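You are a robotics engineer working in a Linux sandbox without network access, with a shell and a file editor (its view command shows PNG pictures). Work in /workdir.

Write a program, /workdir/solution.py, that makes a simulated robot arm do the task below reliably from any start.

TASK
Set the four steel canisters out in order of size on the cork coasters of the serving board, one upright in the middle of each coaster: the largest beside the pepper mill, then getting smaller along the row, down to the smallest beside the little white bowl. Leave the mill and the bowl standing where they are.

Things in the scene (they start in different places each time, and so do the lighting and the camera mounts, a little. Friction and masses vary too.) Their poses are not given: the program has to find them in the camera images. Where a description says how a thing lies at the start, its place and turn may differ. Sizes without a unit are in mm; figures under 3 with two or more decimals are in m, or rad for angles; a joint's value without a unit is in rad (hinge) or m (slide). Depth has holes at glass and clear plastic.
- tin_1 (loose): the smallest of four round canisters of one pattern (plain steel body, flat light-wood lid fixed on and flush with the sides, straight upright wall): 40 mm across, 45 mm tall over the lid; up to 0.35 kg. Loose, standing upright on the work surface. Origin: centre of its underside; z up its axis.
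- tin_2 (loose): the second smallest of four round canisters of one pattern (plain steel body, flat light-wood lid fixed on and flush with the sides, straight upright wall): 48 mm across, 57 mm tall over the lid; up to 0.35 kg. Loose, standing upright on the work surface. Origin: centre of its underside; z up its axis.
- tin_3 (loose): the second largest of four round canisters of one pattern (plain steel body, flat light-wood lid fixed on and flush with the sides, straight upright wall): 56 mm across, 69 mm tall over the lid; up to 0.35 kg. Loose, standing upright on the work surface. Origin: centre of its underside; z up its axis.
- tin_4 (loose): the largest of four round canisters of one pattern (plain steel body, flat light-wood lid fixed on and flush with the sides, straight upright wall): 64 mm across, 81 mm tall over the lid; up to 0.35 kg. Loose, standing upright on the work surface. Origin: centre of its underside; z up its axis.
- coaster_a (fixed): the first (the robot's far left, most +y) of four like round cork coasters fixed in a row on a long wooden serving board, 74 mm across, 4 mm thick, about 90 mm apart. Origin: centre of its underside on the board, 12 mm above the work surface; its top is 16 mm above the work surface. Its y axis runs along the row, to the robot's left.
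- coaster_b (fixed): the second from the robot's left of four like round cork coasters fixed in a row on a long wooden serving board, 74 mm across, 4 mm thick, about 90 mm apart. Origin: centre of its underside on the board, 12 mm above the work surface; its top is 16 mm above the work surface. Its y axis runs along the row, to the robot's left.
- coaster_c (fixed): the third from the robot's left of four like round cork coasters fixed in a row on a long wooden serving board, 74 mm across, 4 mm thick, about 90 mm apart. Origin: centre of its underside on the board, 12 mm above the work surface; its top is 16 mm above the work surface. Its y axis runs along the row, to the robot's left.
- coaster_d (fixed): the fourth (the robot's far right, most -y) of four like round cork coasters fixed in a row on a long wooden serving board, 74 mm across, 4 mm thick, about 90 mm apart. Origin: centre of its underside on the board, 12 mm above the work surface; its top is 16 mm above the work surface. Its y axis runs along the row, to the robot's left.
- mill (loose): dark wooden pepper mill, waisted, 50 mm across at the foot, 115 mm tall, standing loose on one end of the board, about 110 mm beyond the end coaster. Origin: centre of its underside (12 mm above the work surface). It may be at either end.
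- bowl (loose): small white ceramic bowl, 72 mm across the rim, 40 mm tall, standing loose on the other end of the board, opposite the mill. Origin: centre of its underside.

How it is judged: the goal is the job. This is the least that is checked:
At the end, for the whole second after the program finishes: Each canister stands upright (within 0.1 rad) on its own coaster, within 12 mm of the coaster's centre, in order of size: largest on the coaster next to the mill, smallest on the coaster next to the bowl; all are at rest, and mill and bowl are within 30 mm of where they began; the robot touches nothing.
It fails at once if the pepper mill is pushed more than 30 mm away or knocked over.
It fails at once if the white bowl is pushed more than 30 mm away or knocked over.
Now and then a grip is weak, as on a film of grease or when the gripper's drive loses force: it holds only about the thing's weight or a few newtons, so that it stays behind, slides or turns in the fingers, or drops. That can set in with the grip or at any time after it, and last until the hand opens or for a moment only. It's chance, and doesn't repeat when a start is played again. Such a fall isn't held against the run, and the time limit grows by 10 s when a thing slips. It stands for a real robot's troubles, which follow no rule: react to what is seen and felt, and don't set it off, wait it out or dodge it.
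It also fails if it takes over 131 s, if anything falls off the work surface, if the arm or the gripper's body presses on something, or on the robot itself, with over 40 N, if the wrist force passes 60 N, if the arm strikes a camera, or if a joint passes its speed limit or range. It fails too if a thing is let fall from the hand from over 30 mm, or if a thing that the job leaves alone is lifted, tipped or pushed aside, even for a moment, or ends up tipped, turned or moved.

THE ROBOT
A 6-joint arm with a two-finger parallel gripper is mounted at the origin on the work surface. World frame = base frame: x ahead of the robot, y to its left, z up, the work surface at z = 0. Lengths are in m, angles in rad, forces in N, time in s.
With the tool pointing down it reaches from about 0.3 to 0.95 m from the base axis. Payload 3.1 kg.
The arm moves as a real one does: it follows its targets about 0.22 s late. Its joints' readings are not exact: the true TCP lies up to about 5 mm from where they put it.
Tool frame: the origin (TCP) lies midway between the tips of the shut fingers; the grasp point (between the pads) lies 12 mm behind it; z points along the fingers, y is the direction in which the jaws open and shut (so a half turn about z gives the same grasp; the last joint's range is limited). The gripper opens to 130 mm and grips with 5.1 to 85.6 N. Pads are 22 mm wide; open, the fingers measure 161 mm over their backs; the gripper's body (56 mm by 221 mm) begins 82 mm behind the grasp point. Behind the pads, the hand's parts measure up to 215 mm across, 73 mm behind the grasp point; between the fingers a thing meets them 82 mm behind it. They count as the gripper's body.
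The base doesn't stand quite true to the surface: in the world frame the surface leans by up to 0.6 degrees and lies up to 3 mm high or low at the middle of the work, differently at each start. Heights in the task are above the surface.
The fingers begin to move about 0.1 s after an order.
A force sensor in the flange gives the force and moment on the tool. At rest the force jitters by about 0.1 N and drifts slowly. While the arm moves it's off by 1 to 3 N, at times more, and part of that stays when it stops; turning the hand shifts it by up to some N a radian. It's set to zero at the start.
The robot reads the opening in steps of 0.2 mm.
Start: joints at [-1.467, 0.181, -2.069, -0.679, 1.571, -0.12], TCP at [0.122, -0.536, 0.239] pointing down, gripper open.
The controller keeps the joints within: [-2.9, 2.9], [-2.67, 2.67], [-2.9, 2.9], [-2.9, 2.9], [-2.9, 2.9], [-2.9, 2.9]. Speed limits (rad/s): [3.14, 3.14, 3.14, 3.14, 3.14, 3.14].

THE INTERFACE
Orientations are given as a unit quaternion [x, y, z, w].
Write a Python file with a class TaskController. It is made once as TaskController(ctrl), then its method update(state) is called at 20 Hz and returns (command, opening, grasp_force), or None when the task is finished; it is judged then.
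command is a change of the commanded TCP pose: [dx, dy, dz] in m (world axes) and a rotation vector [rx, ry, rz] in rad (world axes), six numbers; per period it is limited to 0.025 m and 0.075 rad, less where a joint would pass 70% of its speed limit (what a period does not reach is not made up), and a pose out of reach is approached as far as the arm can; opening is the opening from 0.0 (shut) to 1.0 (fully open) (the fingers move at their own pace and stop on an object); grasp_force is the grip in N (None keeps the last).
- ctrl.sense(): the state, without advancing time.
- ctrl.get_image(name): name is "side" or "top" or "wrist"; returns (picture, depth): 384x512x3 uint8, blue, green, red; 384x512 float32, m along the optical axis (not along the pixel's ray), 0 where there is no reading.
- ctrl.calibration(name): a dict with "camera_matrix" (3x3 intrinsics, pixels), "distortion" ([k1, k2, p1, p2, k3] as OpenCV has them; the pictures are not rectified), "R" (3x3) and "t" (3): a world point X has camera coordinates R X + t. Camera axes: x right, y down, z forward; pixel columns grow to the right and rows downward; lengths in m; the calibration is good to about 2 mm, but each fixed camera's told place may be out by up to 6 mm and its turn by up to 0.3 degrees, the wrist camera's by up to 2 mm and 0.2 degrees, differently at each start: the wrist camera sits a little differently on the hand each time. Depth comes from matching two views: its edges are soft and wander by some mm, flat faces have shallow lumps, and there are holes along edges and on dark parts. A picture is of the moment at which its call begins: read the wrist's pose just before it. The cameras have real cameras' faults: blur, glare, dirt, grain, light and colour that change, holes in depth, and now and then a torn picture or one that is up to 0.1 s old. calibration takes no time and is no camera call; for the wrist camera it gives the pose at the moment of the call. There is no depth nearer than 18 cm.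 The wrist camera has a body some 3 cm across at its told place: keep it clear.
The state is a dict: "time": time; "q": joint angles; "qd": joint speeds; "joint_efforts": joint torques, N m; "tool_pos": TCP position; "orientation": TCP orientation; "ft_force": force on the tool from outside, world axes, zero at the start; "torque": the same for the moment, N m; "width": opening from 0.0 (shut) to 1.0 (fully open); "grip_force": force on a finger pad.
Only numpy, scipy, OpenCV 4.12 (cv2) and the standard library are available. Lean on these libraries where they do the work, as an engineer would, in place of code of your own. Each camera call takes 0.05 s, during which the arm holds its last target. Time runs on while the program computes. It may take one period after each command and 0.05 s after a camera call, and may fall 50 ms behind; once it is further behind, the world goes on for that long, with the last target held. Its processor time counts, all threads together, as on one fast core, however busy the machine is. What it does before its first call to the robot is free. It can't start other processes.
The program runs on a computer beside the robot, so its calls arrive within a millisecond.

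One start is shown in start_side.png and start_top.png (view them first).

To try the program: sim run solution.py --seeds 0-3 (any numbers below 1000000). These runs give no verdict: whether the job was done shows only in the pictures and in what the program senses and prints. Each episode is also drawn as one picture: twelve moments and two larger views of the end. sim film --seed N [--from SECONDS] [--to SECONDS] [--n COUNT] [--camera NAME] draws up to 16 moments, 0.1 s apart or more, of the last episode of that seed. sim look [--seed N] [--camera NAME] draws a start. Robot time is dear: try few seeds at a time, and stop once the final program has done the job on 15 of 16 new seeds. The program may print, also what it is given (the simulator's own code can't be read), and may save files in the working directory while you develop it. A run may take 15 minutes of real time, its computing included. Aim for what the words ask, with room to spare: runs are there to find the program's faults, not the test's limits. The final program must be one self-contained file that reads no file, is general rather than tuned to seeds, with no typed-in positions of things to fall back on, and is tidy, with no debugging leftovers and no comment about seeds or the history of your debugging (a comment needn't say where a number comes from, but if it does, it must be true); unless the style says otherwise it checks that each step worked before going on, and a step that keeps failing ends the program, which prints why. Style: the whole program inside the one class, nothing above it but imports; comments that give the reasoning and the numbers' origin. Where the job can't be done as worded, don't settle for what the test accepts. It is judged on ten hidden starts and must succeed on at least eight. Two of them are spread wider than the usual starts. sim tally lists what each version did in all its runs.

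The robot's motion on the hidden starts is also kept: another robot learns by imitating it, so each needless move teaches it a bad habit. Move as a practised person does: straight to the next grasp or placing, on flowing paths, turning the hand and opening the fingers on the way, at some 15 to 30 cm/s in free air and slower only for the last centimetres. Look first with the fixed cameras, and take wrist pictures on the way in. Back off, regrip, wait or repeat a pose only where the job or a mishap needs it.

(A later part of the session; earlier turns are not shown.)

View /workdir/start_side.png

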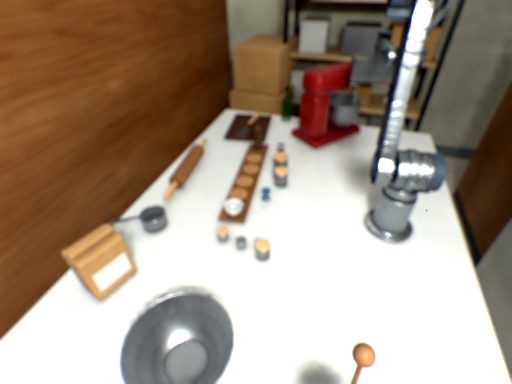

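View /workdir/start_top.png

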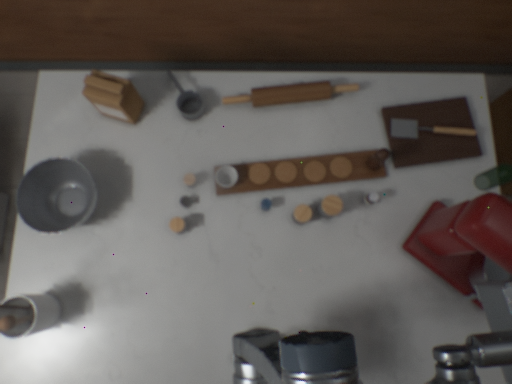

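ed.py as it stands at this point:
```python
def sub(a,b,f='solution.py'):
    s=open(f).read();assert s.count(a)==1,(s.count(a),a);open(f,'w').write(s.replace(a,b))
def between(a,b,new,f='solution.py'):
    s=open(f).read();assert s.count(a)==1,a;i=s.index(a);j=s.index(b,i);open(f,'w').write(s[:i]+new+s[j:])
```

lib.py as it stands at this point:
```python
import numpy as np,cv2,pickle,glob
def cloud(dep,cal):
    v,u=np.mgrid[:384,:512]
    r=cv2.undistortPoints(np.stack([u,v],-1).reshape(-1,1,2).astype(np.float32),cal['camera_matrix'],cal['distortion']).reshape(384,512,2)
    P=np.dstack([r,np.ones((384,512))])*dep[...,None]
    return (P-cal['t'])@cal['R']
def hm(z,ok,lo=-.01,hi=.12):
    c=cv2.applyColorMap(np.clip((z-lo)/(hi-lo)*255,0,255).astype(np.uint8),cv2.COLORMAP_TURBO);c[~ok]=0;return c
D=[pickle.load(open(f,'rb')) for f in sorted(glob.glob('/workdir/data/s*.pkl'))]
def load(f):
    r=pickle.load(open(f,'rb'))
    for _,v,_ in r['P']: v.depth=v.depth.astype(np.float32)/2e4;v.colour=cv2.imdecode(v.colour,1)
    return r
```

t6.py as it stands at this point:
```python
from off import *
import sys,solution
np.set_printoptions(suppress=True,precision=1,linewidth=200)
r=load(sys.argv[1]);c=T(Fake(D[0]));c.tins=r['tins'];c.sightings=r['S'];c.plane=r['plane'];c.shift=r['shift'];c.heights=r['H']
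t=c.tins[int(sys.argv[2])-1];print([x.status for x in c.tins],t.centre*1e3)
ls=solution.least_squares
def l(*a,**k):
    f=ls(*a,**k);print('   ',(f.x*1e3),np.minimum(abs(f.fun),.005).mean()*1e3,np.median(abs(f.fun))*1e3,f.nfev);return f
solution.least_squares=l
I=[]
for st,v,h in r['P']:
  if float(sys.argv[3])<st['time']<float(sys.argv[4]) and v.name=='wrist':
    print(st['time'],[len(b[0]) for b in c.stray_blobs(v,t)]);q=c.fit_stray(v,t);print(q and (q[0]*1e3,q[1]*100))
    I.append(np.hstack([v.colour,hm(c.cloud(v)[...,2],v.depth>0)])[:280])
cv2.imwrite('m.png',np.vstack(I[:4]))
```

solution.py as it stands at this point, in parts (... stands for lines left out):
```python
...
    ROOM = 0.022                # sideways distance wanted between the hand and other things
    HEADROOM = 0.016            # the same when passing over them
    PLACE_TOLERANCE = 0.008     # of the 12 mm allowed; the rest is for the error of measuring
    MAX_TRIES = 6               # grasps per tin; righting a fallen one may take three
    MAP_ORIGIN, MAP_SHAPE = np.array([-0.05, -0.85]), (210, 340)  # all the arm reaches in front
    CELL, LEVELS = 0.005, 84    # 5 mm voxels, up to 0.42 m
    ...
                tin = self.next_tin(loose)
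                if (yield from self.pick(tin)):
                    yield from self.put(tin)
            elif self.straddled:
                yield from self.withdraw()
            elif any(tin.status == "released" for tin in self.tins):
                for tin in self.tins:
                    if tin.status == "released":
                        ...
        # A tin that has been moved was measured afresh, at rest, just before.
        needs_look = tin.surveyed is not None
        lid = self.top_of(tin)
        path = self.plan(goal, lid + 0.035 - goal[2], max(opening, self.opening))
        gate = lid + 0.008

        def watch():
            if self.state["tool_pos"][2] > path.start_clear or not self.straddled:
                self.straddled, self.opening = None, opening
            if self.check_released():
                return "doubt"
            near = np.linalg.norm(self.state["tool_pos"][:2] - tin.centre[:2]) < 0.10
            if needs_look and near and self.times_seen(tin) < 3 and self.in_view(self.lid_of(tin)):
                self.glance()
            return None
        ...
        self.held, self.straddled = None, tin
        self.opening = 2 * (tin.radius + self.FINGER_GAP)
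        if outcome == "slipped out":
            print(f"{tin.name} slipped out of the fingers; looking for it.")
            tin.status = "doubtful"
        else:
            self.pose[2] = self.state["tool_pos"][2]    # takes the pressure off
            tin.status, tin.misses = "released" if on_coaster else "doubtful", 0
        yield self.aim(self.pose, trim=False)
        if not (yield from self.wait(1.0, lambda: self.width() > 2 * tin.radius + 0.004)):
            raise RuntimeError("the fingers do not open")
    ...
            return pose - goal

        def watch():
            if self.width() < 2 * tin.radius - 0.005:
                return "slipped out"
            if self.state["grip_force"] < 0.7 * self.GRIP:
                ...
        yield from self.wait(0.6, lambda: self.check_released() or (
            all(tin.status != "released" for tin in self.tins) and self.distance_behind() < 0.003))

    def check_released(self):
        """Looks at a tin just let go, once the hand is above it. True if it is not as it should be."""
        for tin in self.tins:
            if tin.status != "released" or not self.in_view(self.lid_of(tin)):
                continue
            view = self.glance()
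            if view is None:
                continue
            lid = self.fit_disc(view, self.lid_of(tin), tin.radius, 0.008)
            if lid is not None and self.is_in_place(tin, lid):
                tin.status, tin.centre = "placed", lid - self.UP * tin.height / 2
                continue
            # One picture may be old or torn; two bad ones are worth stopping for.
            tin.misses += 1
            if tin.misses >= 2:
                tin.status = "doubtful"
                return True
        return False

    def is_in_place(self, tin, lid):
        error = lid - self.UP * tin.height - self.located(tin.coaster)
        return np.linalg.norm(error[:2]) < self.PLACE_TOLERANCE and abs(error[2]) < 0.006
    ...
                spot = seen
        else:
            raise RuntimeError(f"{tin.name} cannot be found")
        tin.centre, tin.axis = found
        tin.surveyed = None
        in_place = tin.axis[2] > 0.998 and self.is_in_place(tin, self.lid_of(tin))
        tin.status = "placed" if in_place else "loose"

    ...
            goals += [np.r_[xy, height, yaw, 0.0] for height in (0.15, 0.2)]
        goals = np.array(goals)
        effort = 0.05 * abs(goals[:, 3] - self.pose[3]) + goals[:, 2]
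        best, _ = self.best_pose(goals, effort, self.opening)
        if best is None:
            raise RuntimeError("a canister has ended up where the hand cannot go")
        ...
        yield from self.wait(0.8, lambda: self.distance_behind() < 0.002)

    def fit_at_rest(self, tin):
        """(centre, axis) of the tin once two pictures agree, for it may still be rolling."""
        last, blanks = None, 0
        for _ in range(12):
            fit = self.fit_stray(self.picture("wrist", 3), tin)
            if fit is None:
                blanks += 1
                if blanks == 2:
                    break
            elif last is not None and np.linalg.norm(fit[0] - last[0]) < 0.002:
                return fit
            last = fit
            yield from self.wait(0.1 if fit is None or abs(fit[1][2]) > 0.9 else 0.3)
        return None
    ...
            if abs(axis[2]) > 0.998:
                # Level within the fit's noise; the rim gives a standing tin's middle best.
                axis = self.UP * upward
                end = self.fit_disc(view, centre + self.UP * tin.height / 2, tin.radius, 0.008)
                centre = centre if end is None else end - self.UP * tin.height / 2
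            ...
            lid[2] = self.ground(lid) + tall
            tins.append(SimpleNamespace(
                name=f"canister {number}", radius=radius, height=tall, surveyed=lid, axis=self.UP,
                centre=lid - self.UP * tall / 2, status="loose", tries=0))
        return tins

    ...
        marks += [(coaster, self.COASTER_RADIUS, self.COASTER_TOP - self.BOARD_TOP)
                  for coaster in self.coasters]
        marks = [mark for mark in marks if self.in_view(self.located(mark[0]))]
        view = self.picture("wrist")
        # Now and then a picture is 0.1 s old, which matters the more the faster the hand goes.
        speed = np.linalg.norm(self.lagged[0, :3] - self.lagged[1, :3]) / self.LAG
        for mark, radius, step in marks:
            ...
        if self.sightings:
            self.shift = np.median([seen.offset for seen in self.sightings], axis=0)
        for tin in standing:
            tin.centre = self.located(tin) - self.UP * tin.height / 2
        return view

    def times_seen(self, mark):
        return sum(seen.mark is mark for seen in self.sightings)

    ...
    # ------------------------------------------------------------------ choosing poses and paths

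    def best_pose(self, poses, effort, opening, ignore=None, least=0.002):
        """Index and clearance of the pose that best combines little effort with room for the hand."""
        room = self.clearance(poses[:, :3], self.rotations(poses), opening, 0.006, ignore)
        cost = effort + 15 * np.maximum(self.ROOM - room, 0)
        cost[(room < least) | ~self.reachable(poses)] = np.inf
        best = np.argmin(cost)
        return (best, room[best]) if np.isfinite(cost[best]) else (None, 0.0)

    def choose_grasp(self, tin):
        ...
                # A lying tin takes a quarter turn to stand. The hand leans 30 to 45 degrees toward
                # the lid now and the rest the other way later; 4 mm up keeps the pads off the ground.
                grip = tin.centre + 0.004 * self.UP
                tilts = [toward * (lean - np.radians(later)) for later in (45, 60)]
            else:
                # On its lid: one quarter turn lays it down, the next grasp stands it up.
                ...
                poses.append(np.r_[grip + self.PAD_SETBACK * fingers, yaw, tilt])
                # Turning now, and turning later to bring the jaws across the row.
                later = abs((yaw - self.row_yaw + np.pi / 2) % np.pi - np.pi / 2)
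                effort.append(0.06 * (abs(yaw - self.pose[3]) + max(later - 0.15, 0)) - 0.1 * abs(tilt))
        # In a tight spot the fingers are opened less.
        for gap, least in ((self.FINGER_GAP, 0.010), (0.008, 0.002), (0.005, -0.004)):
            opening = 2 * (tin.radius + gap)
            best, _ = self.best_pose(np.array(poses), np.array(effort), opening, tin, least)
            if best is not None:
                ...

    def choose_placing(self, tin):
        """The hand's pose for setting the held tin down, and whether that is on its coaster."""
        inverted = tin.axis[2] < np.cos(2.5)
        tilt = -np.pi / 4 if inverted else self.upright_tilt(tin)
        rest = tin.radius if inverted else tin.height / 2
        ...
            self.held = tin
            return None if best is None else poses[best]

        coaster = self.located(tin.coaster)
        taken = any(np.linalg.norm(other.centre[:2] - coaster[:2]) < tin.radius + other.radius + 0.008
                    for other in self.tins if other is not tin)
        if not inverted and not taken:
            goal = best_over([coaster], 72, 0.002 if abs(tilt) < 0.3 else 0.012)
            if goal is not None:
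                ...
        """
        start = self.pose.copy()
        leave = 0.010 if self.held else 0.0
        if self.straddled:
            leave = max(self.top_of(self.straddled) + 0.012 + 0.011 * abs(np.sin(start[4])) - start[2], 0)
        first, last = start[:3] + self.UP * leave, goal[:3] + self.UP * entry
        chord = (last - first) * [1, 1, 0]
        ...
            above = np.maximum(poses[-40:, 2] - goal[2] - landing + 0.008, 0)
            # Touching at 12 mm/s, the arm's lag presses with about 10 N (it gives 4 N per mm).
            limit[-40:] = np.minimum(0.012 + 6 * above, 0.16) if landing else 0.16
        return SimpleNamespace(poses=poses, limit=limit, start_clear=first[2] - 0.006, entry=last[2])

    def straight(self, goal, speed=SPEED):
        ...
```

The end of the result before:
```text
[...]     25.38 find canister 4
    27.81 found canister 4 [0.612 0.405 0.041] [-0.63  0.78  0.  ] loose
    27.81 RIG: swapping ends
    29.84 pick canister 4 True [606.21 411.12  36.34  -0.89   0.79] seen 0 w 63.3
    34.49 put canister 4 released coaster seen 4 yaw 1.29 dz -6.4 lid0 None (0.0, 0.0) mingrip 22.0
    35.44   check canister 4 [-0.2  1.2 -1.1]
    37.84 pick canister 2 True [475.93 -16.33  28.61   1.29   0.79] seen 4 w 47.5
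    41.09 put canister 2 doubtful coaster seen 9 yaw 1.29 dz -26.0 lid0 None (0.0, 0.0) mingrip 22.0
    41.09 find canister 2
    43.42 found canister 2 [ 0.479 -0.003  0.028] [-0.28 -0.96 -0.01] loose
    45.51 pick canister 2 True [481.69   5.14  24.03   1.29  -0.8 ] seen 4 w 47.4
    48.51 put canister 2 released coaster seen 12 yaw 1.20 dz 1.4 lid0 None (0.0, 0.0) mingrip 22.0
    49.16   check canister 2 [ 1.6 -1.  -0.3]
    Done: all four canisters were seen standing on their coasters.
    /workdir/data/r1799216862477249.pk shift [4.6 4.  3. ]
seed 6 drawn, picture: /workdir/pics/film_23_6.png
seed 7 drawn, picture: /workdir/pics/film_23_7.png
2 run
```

View /workdir/pics/film_23_6.png

View /workdir/pics/film_23_7.png

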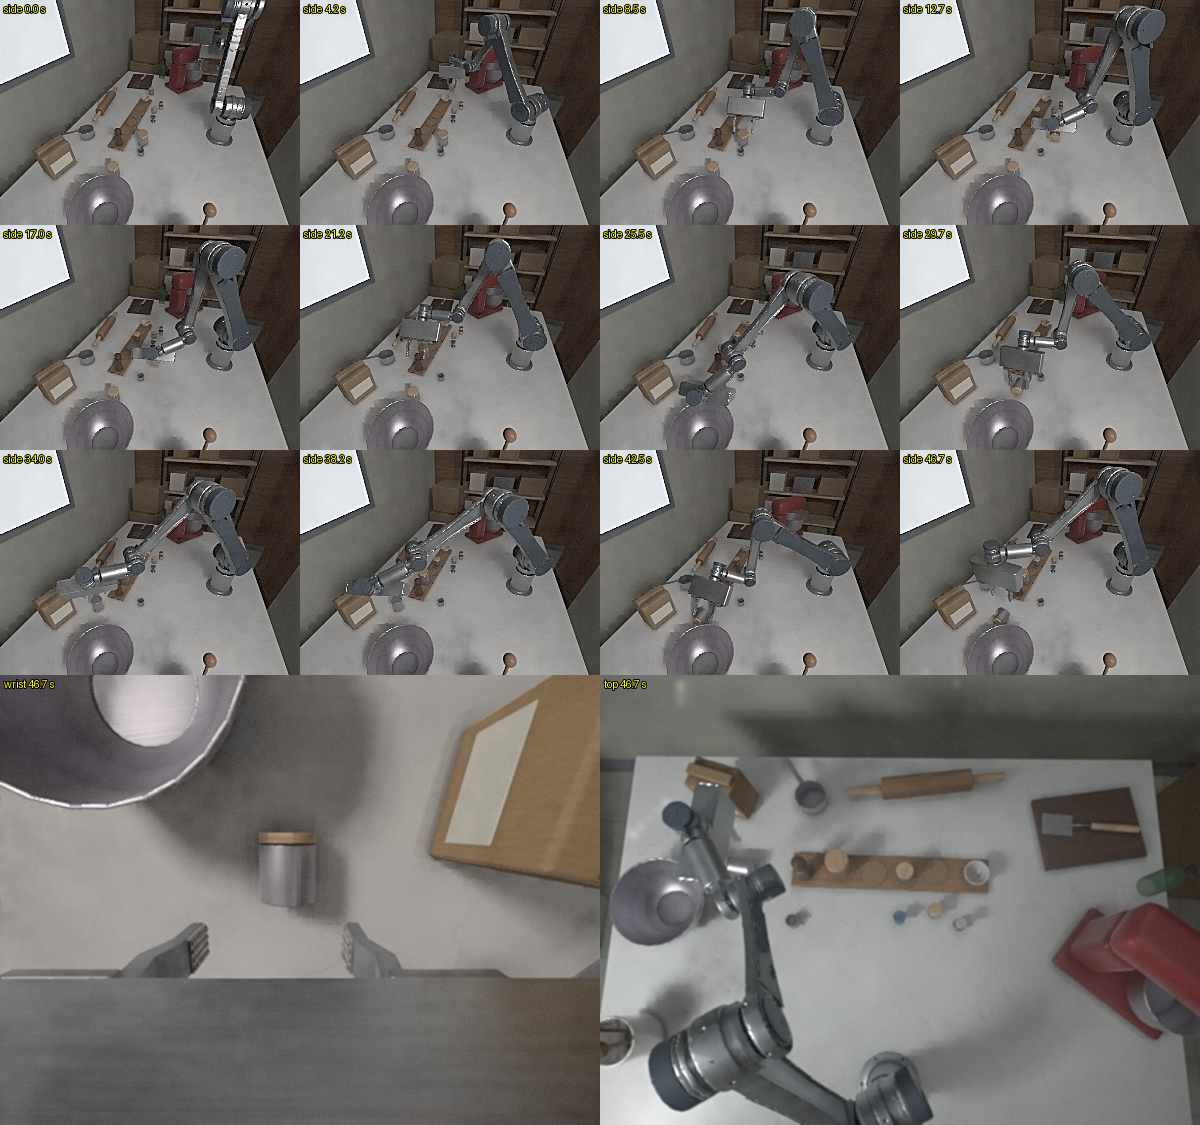

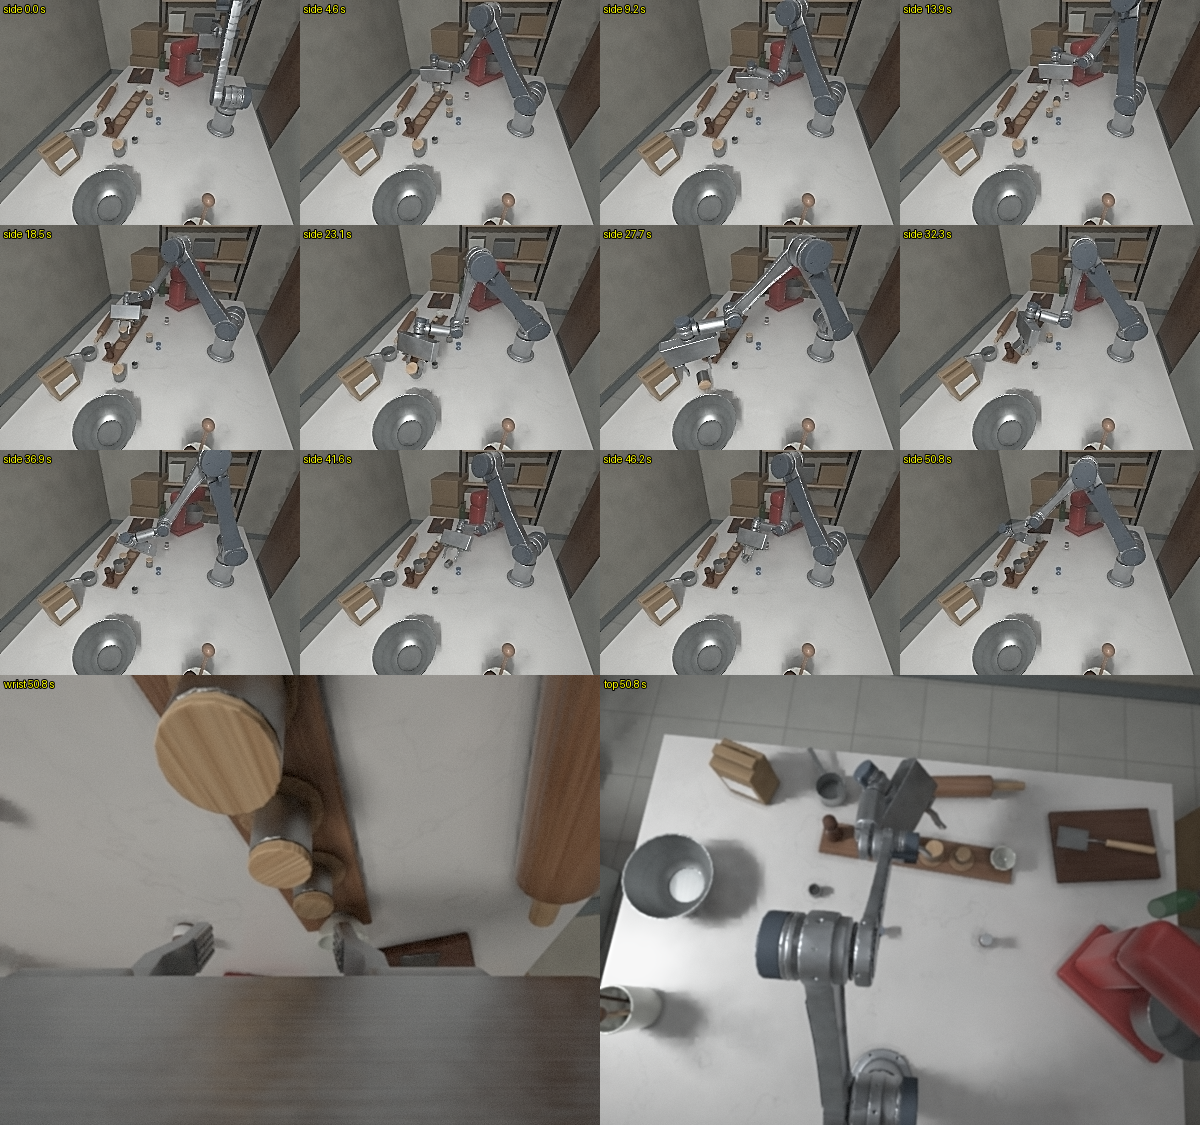

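```bash
cd /workdir; python3 - <<'E'
from ed import *
between("    def check_released(","    def is_in_place(",'''    def check_released(self):
        """Looks at a tin just let go, once the hand is above it. True if one is in doubt."""
        if any(tin.status == "released" and self.in_view(self.lid_of(tin)) for tin in self.tins):
            self.glance()
        return any(tin.status == "doubtful" for tin in self.tins)

    def judge_released(self, view, tin):
        lid = self.fit_disc(view, self.lid_of(tin), tin.radius, self.LID_STEP)
        if lid is not None and self.is_in_place(tin, lid):
            tin.status, tin.centre = "placed", lid - self.UP * tin.height / 2
            return
        # One picture may be old or torn; two bad ones are worth stopping for.
        tin.misses += 1
        if tin.misses >= 2:
            tin.status = "doubtful"

''')
s=open('solution.py').read().replace("tin.radius, 0.008)","tin.radius, self.LID_STEP)");open('solution.py','w').write(s)
sub("    MAX_TRIES =","    LID_STEP = 0.008            # what is this far below a lid is surely not part of it\n    MAX_TRIES =")
sub('''        view = self.picture("wrist")
        # Now''','''        released = [tin for tin in self.tins if tin.status == "released" and self.in_view(self.lid_of(tin))]
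        view = self.picture("wrist")
        # Now''')
sub('''self.located(tin) - self.UP * tin.height / 2
        return view''','''self.located(tin) - self.UP * tin.height / 2
        for tin in released:
            self.judge_released(view, tin)
        return view''')
sub('''            if self.check_released():
                return "doubt"
            near = np.linalg.norm(self.state["tool_pos"][:2] - tin.centre[:2]) < 0.10
''','''            descending = np.linalg.norm(self.pose[:2] - goal[:2]) < 0.02 and self.pose[2] < lid + 0.03
            if not descending and self.check_released():
                return "doubt"
            near = np.linalg.norm(self.state["tool_pos"][:2] - tin.centre[:2]) < 0.10
''')
sub("max(opening, self.opening))","max(opening, self.opening if self.straddled else 0))")
sub('''            tin.status, tin.misses = "released" if on_coaster else "doubtful", 0
''','''            # One that has been turned over gets a proper look, also at which end is up.
            tin.status = "released" if on_coaster and abs(self.pose[4]) < 0.5 else "doubtful"
            tin.misses = 0
''')
sub('''looking for it.")
            tin.status = "doubtful"''','''looking for it.")
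            tin.status, tin.fell = "doubtful", True''')
sub('status="loose", tries=0)','status="loose", tries=0, fell=False)')
sub("if self.width() < 2 * tin.radius - 0.005:","if self.width() < 1.4 * tin.radius:")
sub("self.top_of(self.straddled) + 0.012 + 0.011 * abs(np.sin(start[4])) - start[2], 0)","self.top_of(self.straddled) + 0.02 - start[2], 0)")
sub('''        if self.straddled:
            leave''','''        if self.straddled:
            # Clear of the lid, and far enough for the wrist camera to have depth on it.
            leave''')
sub('''        tin.centre, tin.axis = found
        tin.surveyed = None
''','''        view = found[2]
        for other in self.tins:
            # A falling tin may have knocked its neighbours.
            apart = min(np.linalg.norm(other.centre[:2] - place[:2]) for place in (tin.centre, found[0]))
            if tin.fell and other is not tin and apart < 0.1:
                lid = self.fit_disc(view, self.lid_of(other), other.radius, self.LID_STEP)
                if lid is None or np.linalg.norm(lid - self.lid_of(other)) > 0.005:
                    other.status = "doubtful"
        tin.centre, tin.axis = found[:2]
        tin.surveyed, tin.fell = None, False
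''')
sub('"""(centre, axis) of the tin once','"""(centre, axis, picture) of the tin once')
sub('''            fit = self.fit_stray(self.picture("wrist", 3), tin)''','''            view = self.picture("wrist", 3)
            fit = self.fit_stray(view, tin)''')
sub("                return fit\n","                return (*fit, view)\n")
sub('''                tilts = [toward * (lean - np.radians(later)) for later in (45, 60)]''','''                # Where it cannot lean that way, it takes the tin as it can and moves it first.
                tilts = [toward * (lean - np.radians(later)) for later in (45, 60, 90, 115)]''')
sub('''                effort.append(0.06 * (abs(yaw - self.pose[3]) + max(later - 0.15, 0)) - 0.1 * abs(tilt))''',
'''                effort.append(0.06 * (abs(yaw - self.pose[3]) + max(later - 0.15, 0))
                              + 0.6 * abs(toward * lean - tilt) * (0.6 <= lean < 2.5))''')
between("        inverted = tin.axis[2]","        coaster = self.located(tin.coaster)\n        taken",'''        tilt, rest = self.upright_tilt(tin), tin.height / 2
        # Much beyond 60 degrees the hand would meet the surface, so the tin is laid down instead.
        lying, toward = abs(tilt) > 1.2, -np.sign(tilt)
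        if lying:
            tilt, rest = tilt + toward * np.pi / 2, tin.radius
        opening = 2 * (tin.radius + self.FINGER_GAP)

        def best_over(spots, turns, least):
            yaws = self.pose[3] + np.linspace(-2 * np.pi, 2 * np.pi, 2 * turns + 1)
            centres = np.array([[*(spot + self.UP * rest), yaw, tilt] for spot in spots for yaw in yaws])
            poses = centres.copy()
            poses[:, :3] -= self.rotations(poses) @ tin.in_hand
            effort = (0.06 * abs(poses[:, 3] - self.pose[3])
                      + np.linalg.norm(poses[:, :2] - self.pose[:2], axis=1))
            # The hand is checked empty and open, as it will be when it lets go.
            self.held = None
            if lying:
                # The next grasp, leaning toward the lid, must have room as well.
                centres[:, 4] = toward * np.pi / 4
                room = self.clearance(centres[:, :3], self.rotations(centres), opening, 0.015, tin)
                effort[(room < self.ROOM) | ~self.reachable(centres)] = np.inf
            best = self.best_pose(poses, effort, opening, tin, least)
            self.held = tin
            return None if best is None else poses[best]

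''')
sub("if not inverted and not taken","if not lying and not taken")
sub("return (best, room[best]) if np.isfinite(cost[best]) else (None, 0.0)","return best if np.isfinite(cost[best]) else None")
sub('"""Index and clearance of the pose that best combines little effort with room for the hand."""','"""Index of the pose that best combines little effort with room for the hand, if any has room."""')
s=open('solution.py').read().replace("best, _ = self.best_pose","best = self.best_pose");open('solution.py','w').write(s)
sub(", start_clear=first[2] - 0.006, entry=last[2])",", start_clear=first[2] - 0.012)")
E
cat > drop.py <<'E'

_B2=TaskController
class TaskController(_B2):
    """Test rig: lets go of each tin once, at a different moment of the carry."""
    when=[1,16,24,9];since=0;dropped=()
    def update(s,st):
        r=super().update(st)
        if r is None:return r
        if s.held and s.held.name not in s.dropped:
            s.since+=1;k=s.since-s.when[len(s.dropped)]
            if k==0:s.say('RIG: drop',s.held.name,st['tool_pos'].round(3))
            if k>=0:
                r=(r[0],(2*s.held.radius+.004)/.13,r[2])
                if k>=4:s.dropped+=(s.held.name,);s.since=0
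        else:s.since=0
        return r
E
rm data/r*.pk;  cat solution.py devtail.py drop.py > dev.py && sim run dev.py --seeds 8-10
```

```text
seed 8: ran (50.02 s, 3.12 s of it while the program computed)
  peaks (forces smoothed over 0.04 s; joint_speed as a share of its limit): {'wrist_N': 12.54, 'joint_speed': 0.42}
  printed:
    2.98 pick canister 3 True [ 362.17 -363.84   33.02   -1.61    0.  ] seen 3 w 55.5
    3.02 RIG: drop canister 3 [ 0.361 -0.365  0.035]
    canister 3 has slid 0 mm and turned -0.15 rad in the fingers.
    canister 3 has slid 7 mm and turned -0.66 rad in the fingers.
    canister 3 has slid 0 mm and turned -0.51 rad in the fingers.
    canister 3 has slid 7 mm and turned -0.63 rad in the fingers.
    canister 3 has slid 0 mm and turned -0.48 rad in the fingers.
    canister 3 has slid 9 mm and turned -0.66 rad in the fingers.
    6.03 put canister 3 doubtful coaster seen 0 yaw -1.61 dz 9.5 lid0 [0.005 0.06 ] (np.float64(0.009000000000000008), np.float64(-0.6600000000000006)) mingrip 0.0
    6.03 find canister 3
    8.28 found canister 3 [0.645 0.106 0.046] [-0.03  1.   -0.01] loose
    10.38 pick canister 3 True [645.12  97.8   41.55  -1.54  -0.79] seen 3 w 55.4
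    13.43 put canister 3 doubtful coaster seen 5 yaw -1.72 dz -1.4 lid0 None (0.0, 0.0) mingrip 22.0
    13.43 find canister 3
    15.53   check canister 3 [2.9 6.3 0.1]
    15.53 found canister 3 [0.633 0.096 0.053] [0. 0. 1.] placed
    17.93 pick canister 4 True [383.84 185.91  39.74  -1.72   0.  ] seen 3 w 63.5
    18.82 RIG: drop canister 4 [0.465 0.12  0.079]
    canister 4 has slid 9 mm and turned 0.00 rad in the fingers.
    canister 4 slipped out of the fingers; looking for it.
    19.82 put canister 4 doubtful coaster seen 12 yaw -1.72 dz 40.5 lid0 [0.002 0.03 ] (np.float64(0.009000000000000008), np.float64(0.0)) mingrip 0.0
    19.82 find canister 4
    23.39   check canister 4 [-109.2   60.7  -14.3]
    23.39 found canister 4 [0.525 0.067 0.044] [0. 0. 1.] loose
    25.03 pick canister 4 True [525.31  66.98  39.63  -1.72   0.  ] seen 3 w 63.5
    26.83 put canister 4 released coaster seen 16 yaw -1.72 dz 3.5 lid0 [0.002 0.   ] (0.0, 0.0) mingrip 22.0
    27.68 pick canister 1 False [593.23 -35.47 129.63  -1.72   0.  ] seen 8 w 75.0
    27.68 find canister 4
    29.12   check canister 4 [ 3.5 -1.8  1. ]
    29.12 found canister 4 [0.638 0.004 0.059] [0. 0. 1.] placed
    31.27 pick canister 1 True [ 505.3  -140.09   15.34   -1.72    0.  ] seen 8 w 39.4
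    32.62 RIG: drop canister 1 [0.538 0.075 0.074]
    canister 1 has slid 14 mm and turned 0.75 rad in the fingers.
    canister 1 slipped out of the fingers; looking for it.
    33.42 put canister 1 doubtful coaster seen 0 yaw -1.72 dz 33.2 lid0 [-0.003 -0.36 ] (np.float64(0.014000000000000012), np.float64(0.7500000000000007)) mingrip 0.0
    33.42 find canister 1
    Stopped: canister 1 cannot be found.
    /workdir/data/r1799217015229429.pk shift [2.3 7.2 1.6]
seed 9: ran (40.7 s, 1.35 s of it while the program computed)
  peaks (forces smoothed over 0.04 s; joint_speed as a share of its limit): {'wrist_N': 12.43, 'joint_speed': 0.65}
  printed:
    3.38 pick canister 4 True [ 405.18 -238.84   40.25   -1.35    0.  ] seen 3 w 63.5
    3.42 RIG: drop canister 4 [ 0.404 -0.24   0.042]
    canister 4 has slid 7 mm and turned 0.00 rad in the fingers.
    canister 4 has slid 13 mm and turned 0.12 rad in the fingers.
    canister 4 has slid 12 mm and turned 0.00 rad in the fingers.
    canister 4 has slid 15 mm and turned 0.15 rad in the fingers.
    5.58 put canister 4 released coaster seen 2 yaw -1.35 dz 4.8 lid0 [0.005 0.06 ] (np.float64(0.015000000000000013), np.float64(0.15000000000000013)) mingrip 0.0
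    6.33   check canister 4 [-3.5  6.7  0.2]
    7.88 pick canister 2 True [486.53 -80.07  24.53  -1.35   0.  ] seen 3 w 47.4
    8.78 RIG: drop canister 2 [ 0.554 -0.004  0.069]
    canister 2 has slid 9 mm and turned 0.00 rad in the fingers.
    canister 2 has slid -0 mm and turned 0.51 rad in the fingers.
    canister 2 slipped out of the fingers; looking for it.
    9.57 put canister 2 doubtful coaster seen 1 yaw -1.35 dz 37.7 lid0 [0.005 0.03 ] (np.float64(-0.0), np.float64(0.5100000000000005)) mingrip 0.0
    9.57 find canister 2
    13.42 found canister 2 [0.511 0.043 0.025] [-1.   -0.08 -0.  ] loose
    13.42 find canister 3
    14.90   check canister 3 [-143.4  137.8  -15.7]
    14.90 found canister 3 [0.484 0.129 0.036] [0. 0. 1.] loose
    17.65 pick canister 2 True [517.36  43.56  19.05   0.08  -0.52] seen 3 w 47.4
    21.05 put canister 2 doubtful coaster seen 9 yaw 1.21 dz -0.8 lid0 None (0.0, 0.0) mingrip 22.0
    21.05 find canister 2
    23.29   check canister 2 [ 1.3 -5.1  0.2]
    23.29 found canister 2 [0.63  0.076 0.046] [0. 0. 1.] placed
    25.64 pick canister 1 True [396.65 202.19  16.9    1.21   0.  ] seen 3 w 39.4
    26.99 RIG: drop canister 1 [0.601 0.184 0.071]
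    27.59 put canister 1 released coaster seen 10 yaw 1.21 dz 5.7 lid0 [ 0.006 -0.18 ] (0.0, 0.0) mingrip 0.0
    28.14   check canister 1 [4.8 7.9 0.2]
    28.34   check canister 1 [5.  7.  0.3]
    28.34 pick canister 3 False [569.7  158.64 113.91   1.21   0.  ] seen 0 w 74.5
    28.34 find canister 1
    29.77   check canister 1 [5.  5.7 0.3]
    29.77 found canister 1 [0.623 0.182 0.039] [0. 0. 1.] placed
    31.68 pick canister 3 True [484.09 128.84  31.14   1.21   0.  ] seen 0 w 55.5
    32.17 RIG: drop canister 3 [0.49  0.121 0.054]
    canister 3 has slid 35 mm and turned 0.45 rad in the fingers.
    canister 3 slipped out of the fingers; looking for it.
    33.08 put canister 3 doubtful coaster seen 10 yaw 1.21 dz 15.3 lid0 [ 0.006 -0.03 ] (np.float64(0.03500000000000003), np.float64(0.4500000000000004)) mingrip 0.0
    33.08 find canister 3
    34.66   check canister 3 [-90.2  86.9 -15.4]
    34.66 found canister 3 [0.537 0.077 0.036] [0. 0. 1.] loose
    36.50 pick canister 3 True [536.64  77.33  31.03   0.95   0.  ] seen 0 w 55.5
    38.40 put canister 3 released coaster seen 12 yaw 1.21 dz 2.0 lid0 [ 0.005 -0.03 ] (0.0, 0.0) mingrip 22.0
    39.00   check canister 3 [2.1 1.3 0.3]
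    Done: all four canisters were seen standing on their coasters.
    /workdir/data/r1799217015229827.pk shift [-5.  -1.5  0.9]
seed 10: ran (54.45 s, 1.7 s of it while the program computed)
  peaks (forces smoothed over 0.04 s; joint_speed as a share of its limit): {'wrist_N': 36.85, 'joint_speed': 0.54}
  printed:
    3.22 pick canister 2 True [ 444.85 -322.82   24.23   -1.44    0.  ] seen 3 w 47.4
    3.27 RIG: drop canister 2 [ 0.444 -0.324  0.026]
    canister 2 has slid -0 mm and turned -0.15 rad in the fingers.
    canister 2 has slid 23 mm and turned 0.00 rad in the fingers.
    canister 2 has slid 20 mm and turned -0.00 rad in the fingers.
    canister 2 has slid 23 mm and turned -0.00 rad in the fingers.
    canister 2 has slid 20 mm and turned -0.12 rad in the fingers.
    canister 2 has slid 0 mm and turned 0.60 rad in the fingers.
    5.92 put canister 2 doubtful coaster seen 1 yaw -1.44 dz 22.9 lid0 [-0.001  0.   ] (np.float64(0.0), np.float64(0.6000000000000005)) mingrip 0.0
    5.92 find canister 2
    7.68   check canister 2 [6.1 4.1 0.1]
    7.68 found canister 2 [0.687 0.03  0.047] [0. 0. 1.] placed
    10.07 pick canister 1 True [523.68 294.26  18.94  -1.44   0.  ] seen 3 w 39.4
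    10.97 RIG: drop canister 1 [0.581 0.203 0.063]
    canister 1 slipped out of the fingers; looking for it.
    11.78 put canister 1 doubtful coaster seen 2 yaw -1.44 dz 41.7 lid0 [-0.003  0.03 ] (0.0, 0.0) mingrip 0.0
    11.78 find canister 1
    15.29 found canister 1 [0.603 0.161 0.022] [-1.    0.07 -0.  ] loose
    17.94 pick canister 1 True [608.83 160.2   16.06  -0.07  -0.53] seen 3 w 39.4
    21.59 put canister 1 doubtful coaster seen 10 yaw 1.50 dz -15.4 lid0 None (0.0, 0.0) mingrip 22.0
    21.59 find canister 1
    23.88   check canister 1 [-136.7  105.1  -14.4]
    23.88 found canister 1 [0.542 0.218 0.026] [0. 0. 1.] loose
    25.48 pick canister 1 True [542.34 218.29  18.55   1.5    0.  ] seen 3 w 39.4
    27.38 put canister 1 released coaster seen 11 yaw 1.50 dz 2.2 lid0 [-0.002 -0.09 ] (0.0, 0.0) mingrip 22.0
    27.93   check canister 1 [-0.1  1.6  0.4]
    29.93 pick canister 4 True [454.38 121.52  40.35   1.5    0.  ] seen 3 w 63.5
    31.28 RIG: drop canister 4 [ 0.598 -0.035  0.09 ]
    canister 4 slipped out of the fingers; looking for it.
    32.18 put canister 4 doubtful coaster seen 5 yaw 1.50 dz 33.2 lid0 [-0.002 -0.03 ] (0.0, 0.0) mingrip 0.0
    32.18 find canister 4
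    35.51 found canister 4 [ 0.585 -0.111  0.049] [-0.24  0.02  0.97] loose
    38.50 pick canister 4 True [ 585.6  -111.32   45.14   -0.07   -0.24] seen 3 w 63.5
    canister 4 has slid 14 mm and turned 0.12 rad in the fingers.
    41.45 put canister 4 released coaster seen 9 yaw 0.54 dz -9.1 lid0 [0.001 0.   ] (np.float64(0.014000000000000012), np.float64(0.1200000000000001)) mingrip 22.0
    42.05   check canister 4 [-3.7 -1.5  0.9]
    43.90 pick canister 3 True [ 546.04 -220.43   31.      0.54    0.  ] seen 3 w 55.5
    44.40 RIG: drop canister 3 [ 0.548 -0.205  0.058]
    canister 3 has slid 45 mm and turned -0.21 rad in the fingers.
    canister 3 slipped out of the fingers; looking for it.
    45.30 put canister 3 doubtful coaster seen 11 yaw 0.70 dz 40.8 lid0 [0.   0.03] (np.float64(0.04500000000000004), np.float64(-0.2100000000000002)) mingrip 0.0
    45.30 find canister 3
    48.06   check canister 3 [-106.2  -96.   -15.4]
    48.06 found canister 3 [ 0.565 -0.163  0.036] [0. 0. 1.] loose
    50.05 pick canister 3 True [ 564.55 -162.75   31.38    0.18    0.  ] seen 3 w 55.5
    52.15 put canister 3 released coaster seen 14 yaw 0.70 dz 1.6 lid0 [ 0.   -0.03] (0.0, 0.0) mingrip 22.0
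    52.75   check canister 3 [ 0.8 -0.4  0.3]
    Done: all four canisters were seen standing on their coasters.
    /workdir/data/r1799217015229428.pk shift [1.5 3.9 3. ]
seed 8 drawn, picture: /workdir/pics/film_26_8.png
seed 9 drawn, picture: /workdir/pics/film_26_9.png
seed 10 drawn, picture: /workdir/pics/film_26_10.png
3 run
```

View /workdir/pics/film_26_8.png

```bash
cd /workdir; cat > t7.py <<'E'
from lib import *
import sys
T=[]
for f,a,b in (('data/r1799217015229429.pk',2.5,6),('data/r1799217015229827.pk',3,5.6),('data/r1799217015229428.pk',3,6),('data/r1799217015229428.pk',38.3,42),('data/r1799217015229429.pk',31,33.5),('data/r1799217015229429.pk',26.8,27.7)):
    r=load(f);L=[]
    for st,v,h in r['P']:
        if a<st['time']<b:
            i=cv2.resize(v.colour[130:270,140:330],None,fx=1.15,fy=1.15);cv2.putText(i,'%.2f'%st['time'],(3,14),0,.5,(0,255,0));L.append(i)
    L=(L+[np.zeros((161,218,3),np.uint8)]*9)[:9];T.append(np.hstack([cv2.resize(x,(218,161)) for x in L]))
cv2.imwrite('m2.png',np.vstack(T))
np.set_printoptions(suppress=True,precision=1,linewidth=200)
r=load('data/r1799217015229428.pk')
for l in r['L']:
    if np.linalg.norm(l[0]['ft_force'])>13: print('%.2f'%l[0]['time'],l[0]['ft_force'],l[0]['tool_pos']*1e3,l[0]['width']*130)
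E
python3 t7.py; python3 t6.py data/r1799217015229429.pk 1 33.5 42
```

View /workdir/m2.png

View /workdir/m.png

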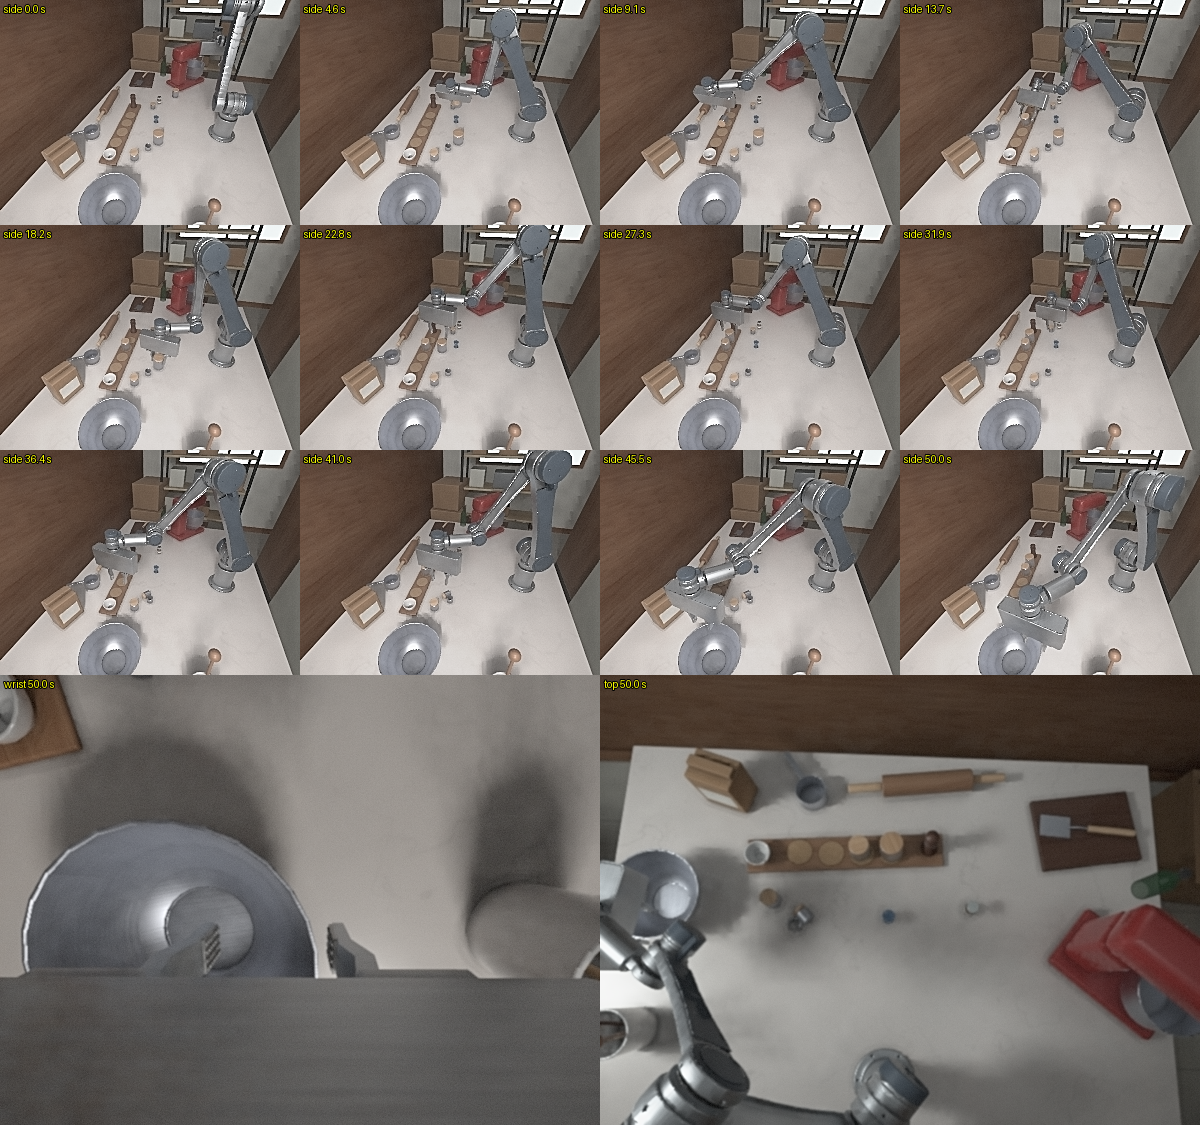

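```text
5.77 [-6.5  1.3 13.9] [679.7  28.9  64.5] 46.42429820524621
5.82 [-12.8  -1.1  38.5] [683.8  29.2  64. ] 46.58383187605462
5.87 [-7.2 -1.6 30.6] [685.8  29.8  63.7] 46.58383187605462
['doubtful', 'loose', 'placed', 'placed'] [586.1 190.7  73.7]
34.775 [330]
    [  793.7   223.4    59.  -1302.5 -1478. ] 3.177250423521215 3.054474479463425 15
    [ 798.   221.2   55.9   31.3 -821.9] 2.625658923163303 2.1891212389540042 15
None
35.0667 [385]
    [ 803.   221.7   56.8 -222.4 1278. ] 2.9615841203583666 2.7512026918135453 15
    [802.7 221.6  56.9 -15.6 806.1] 2.946216379113738 2.7330641103100186 15
None
38.1333 [2415]
    [ 431.7  539.6  110.4  370.5 1286. ] 4.720831525143393 45.59792733920369 15
    [ 430.2  539.7  110.    54.1 -788.9] 4.726726982766224 44.78165375603083 15
None
38.425 [2469]
    [ 422.1  543.8  109.7  546.7 1252.5] 4.6283251782431085 39.87268669466418 15
    [ 421.5  543.   108.2   96.4 -799.1] 4.652718893048298 39.528452684602314 15
None
40.6417 []
None
40.9167 []
None
```

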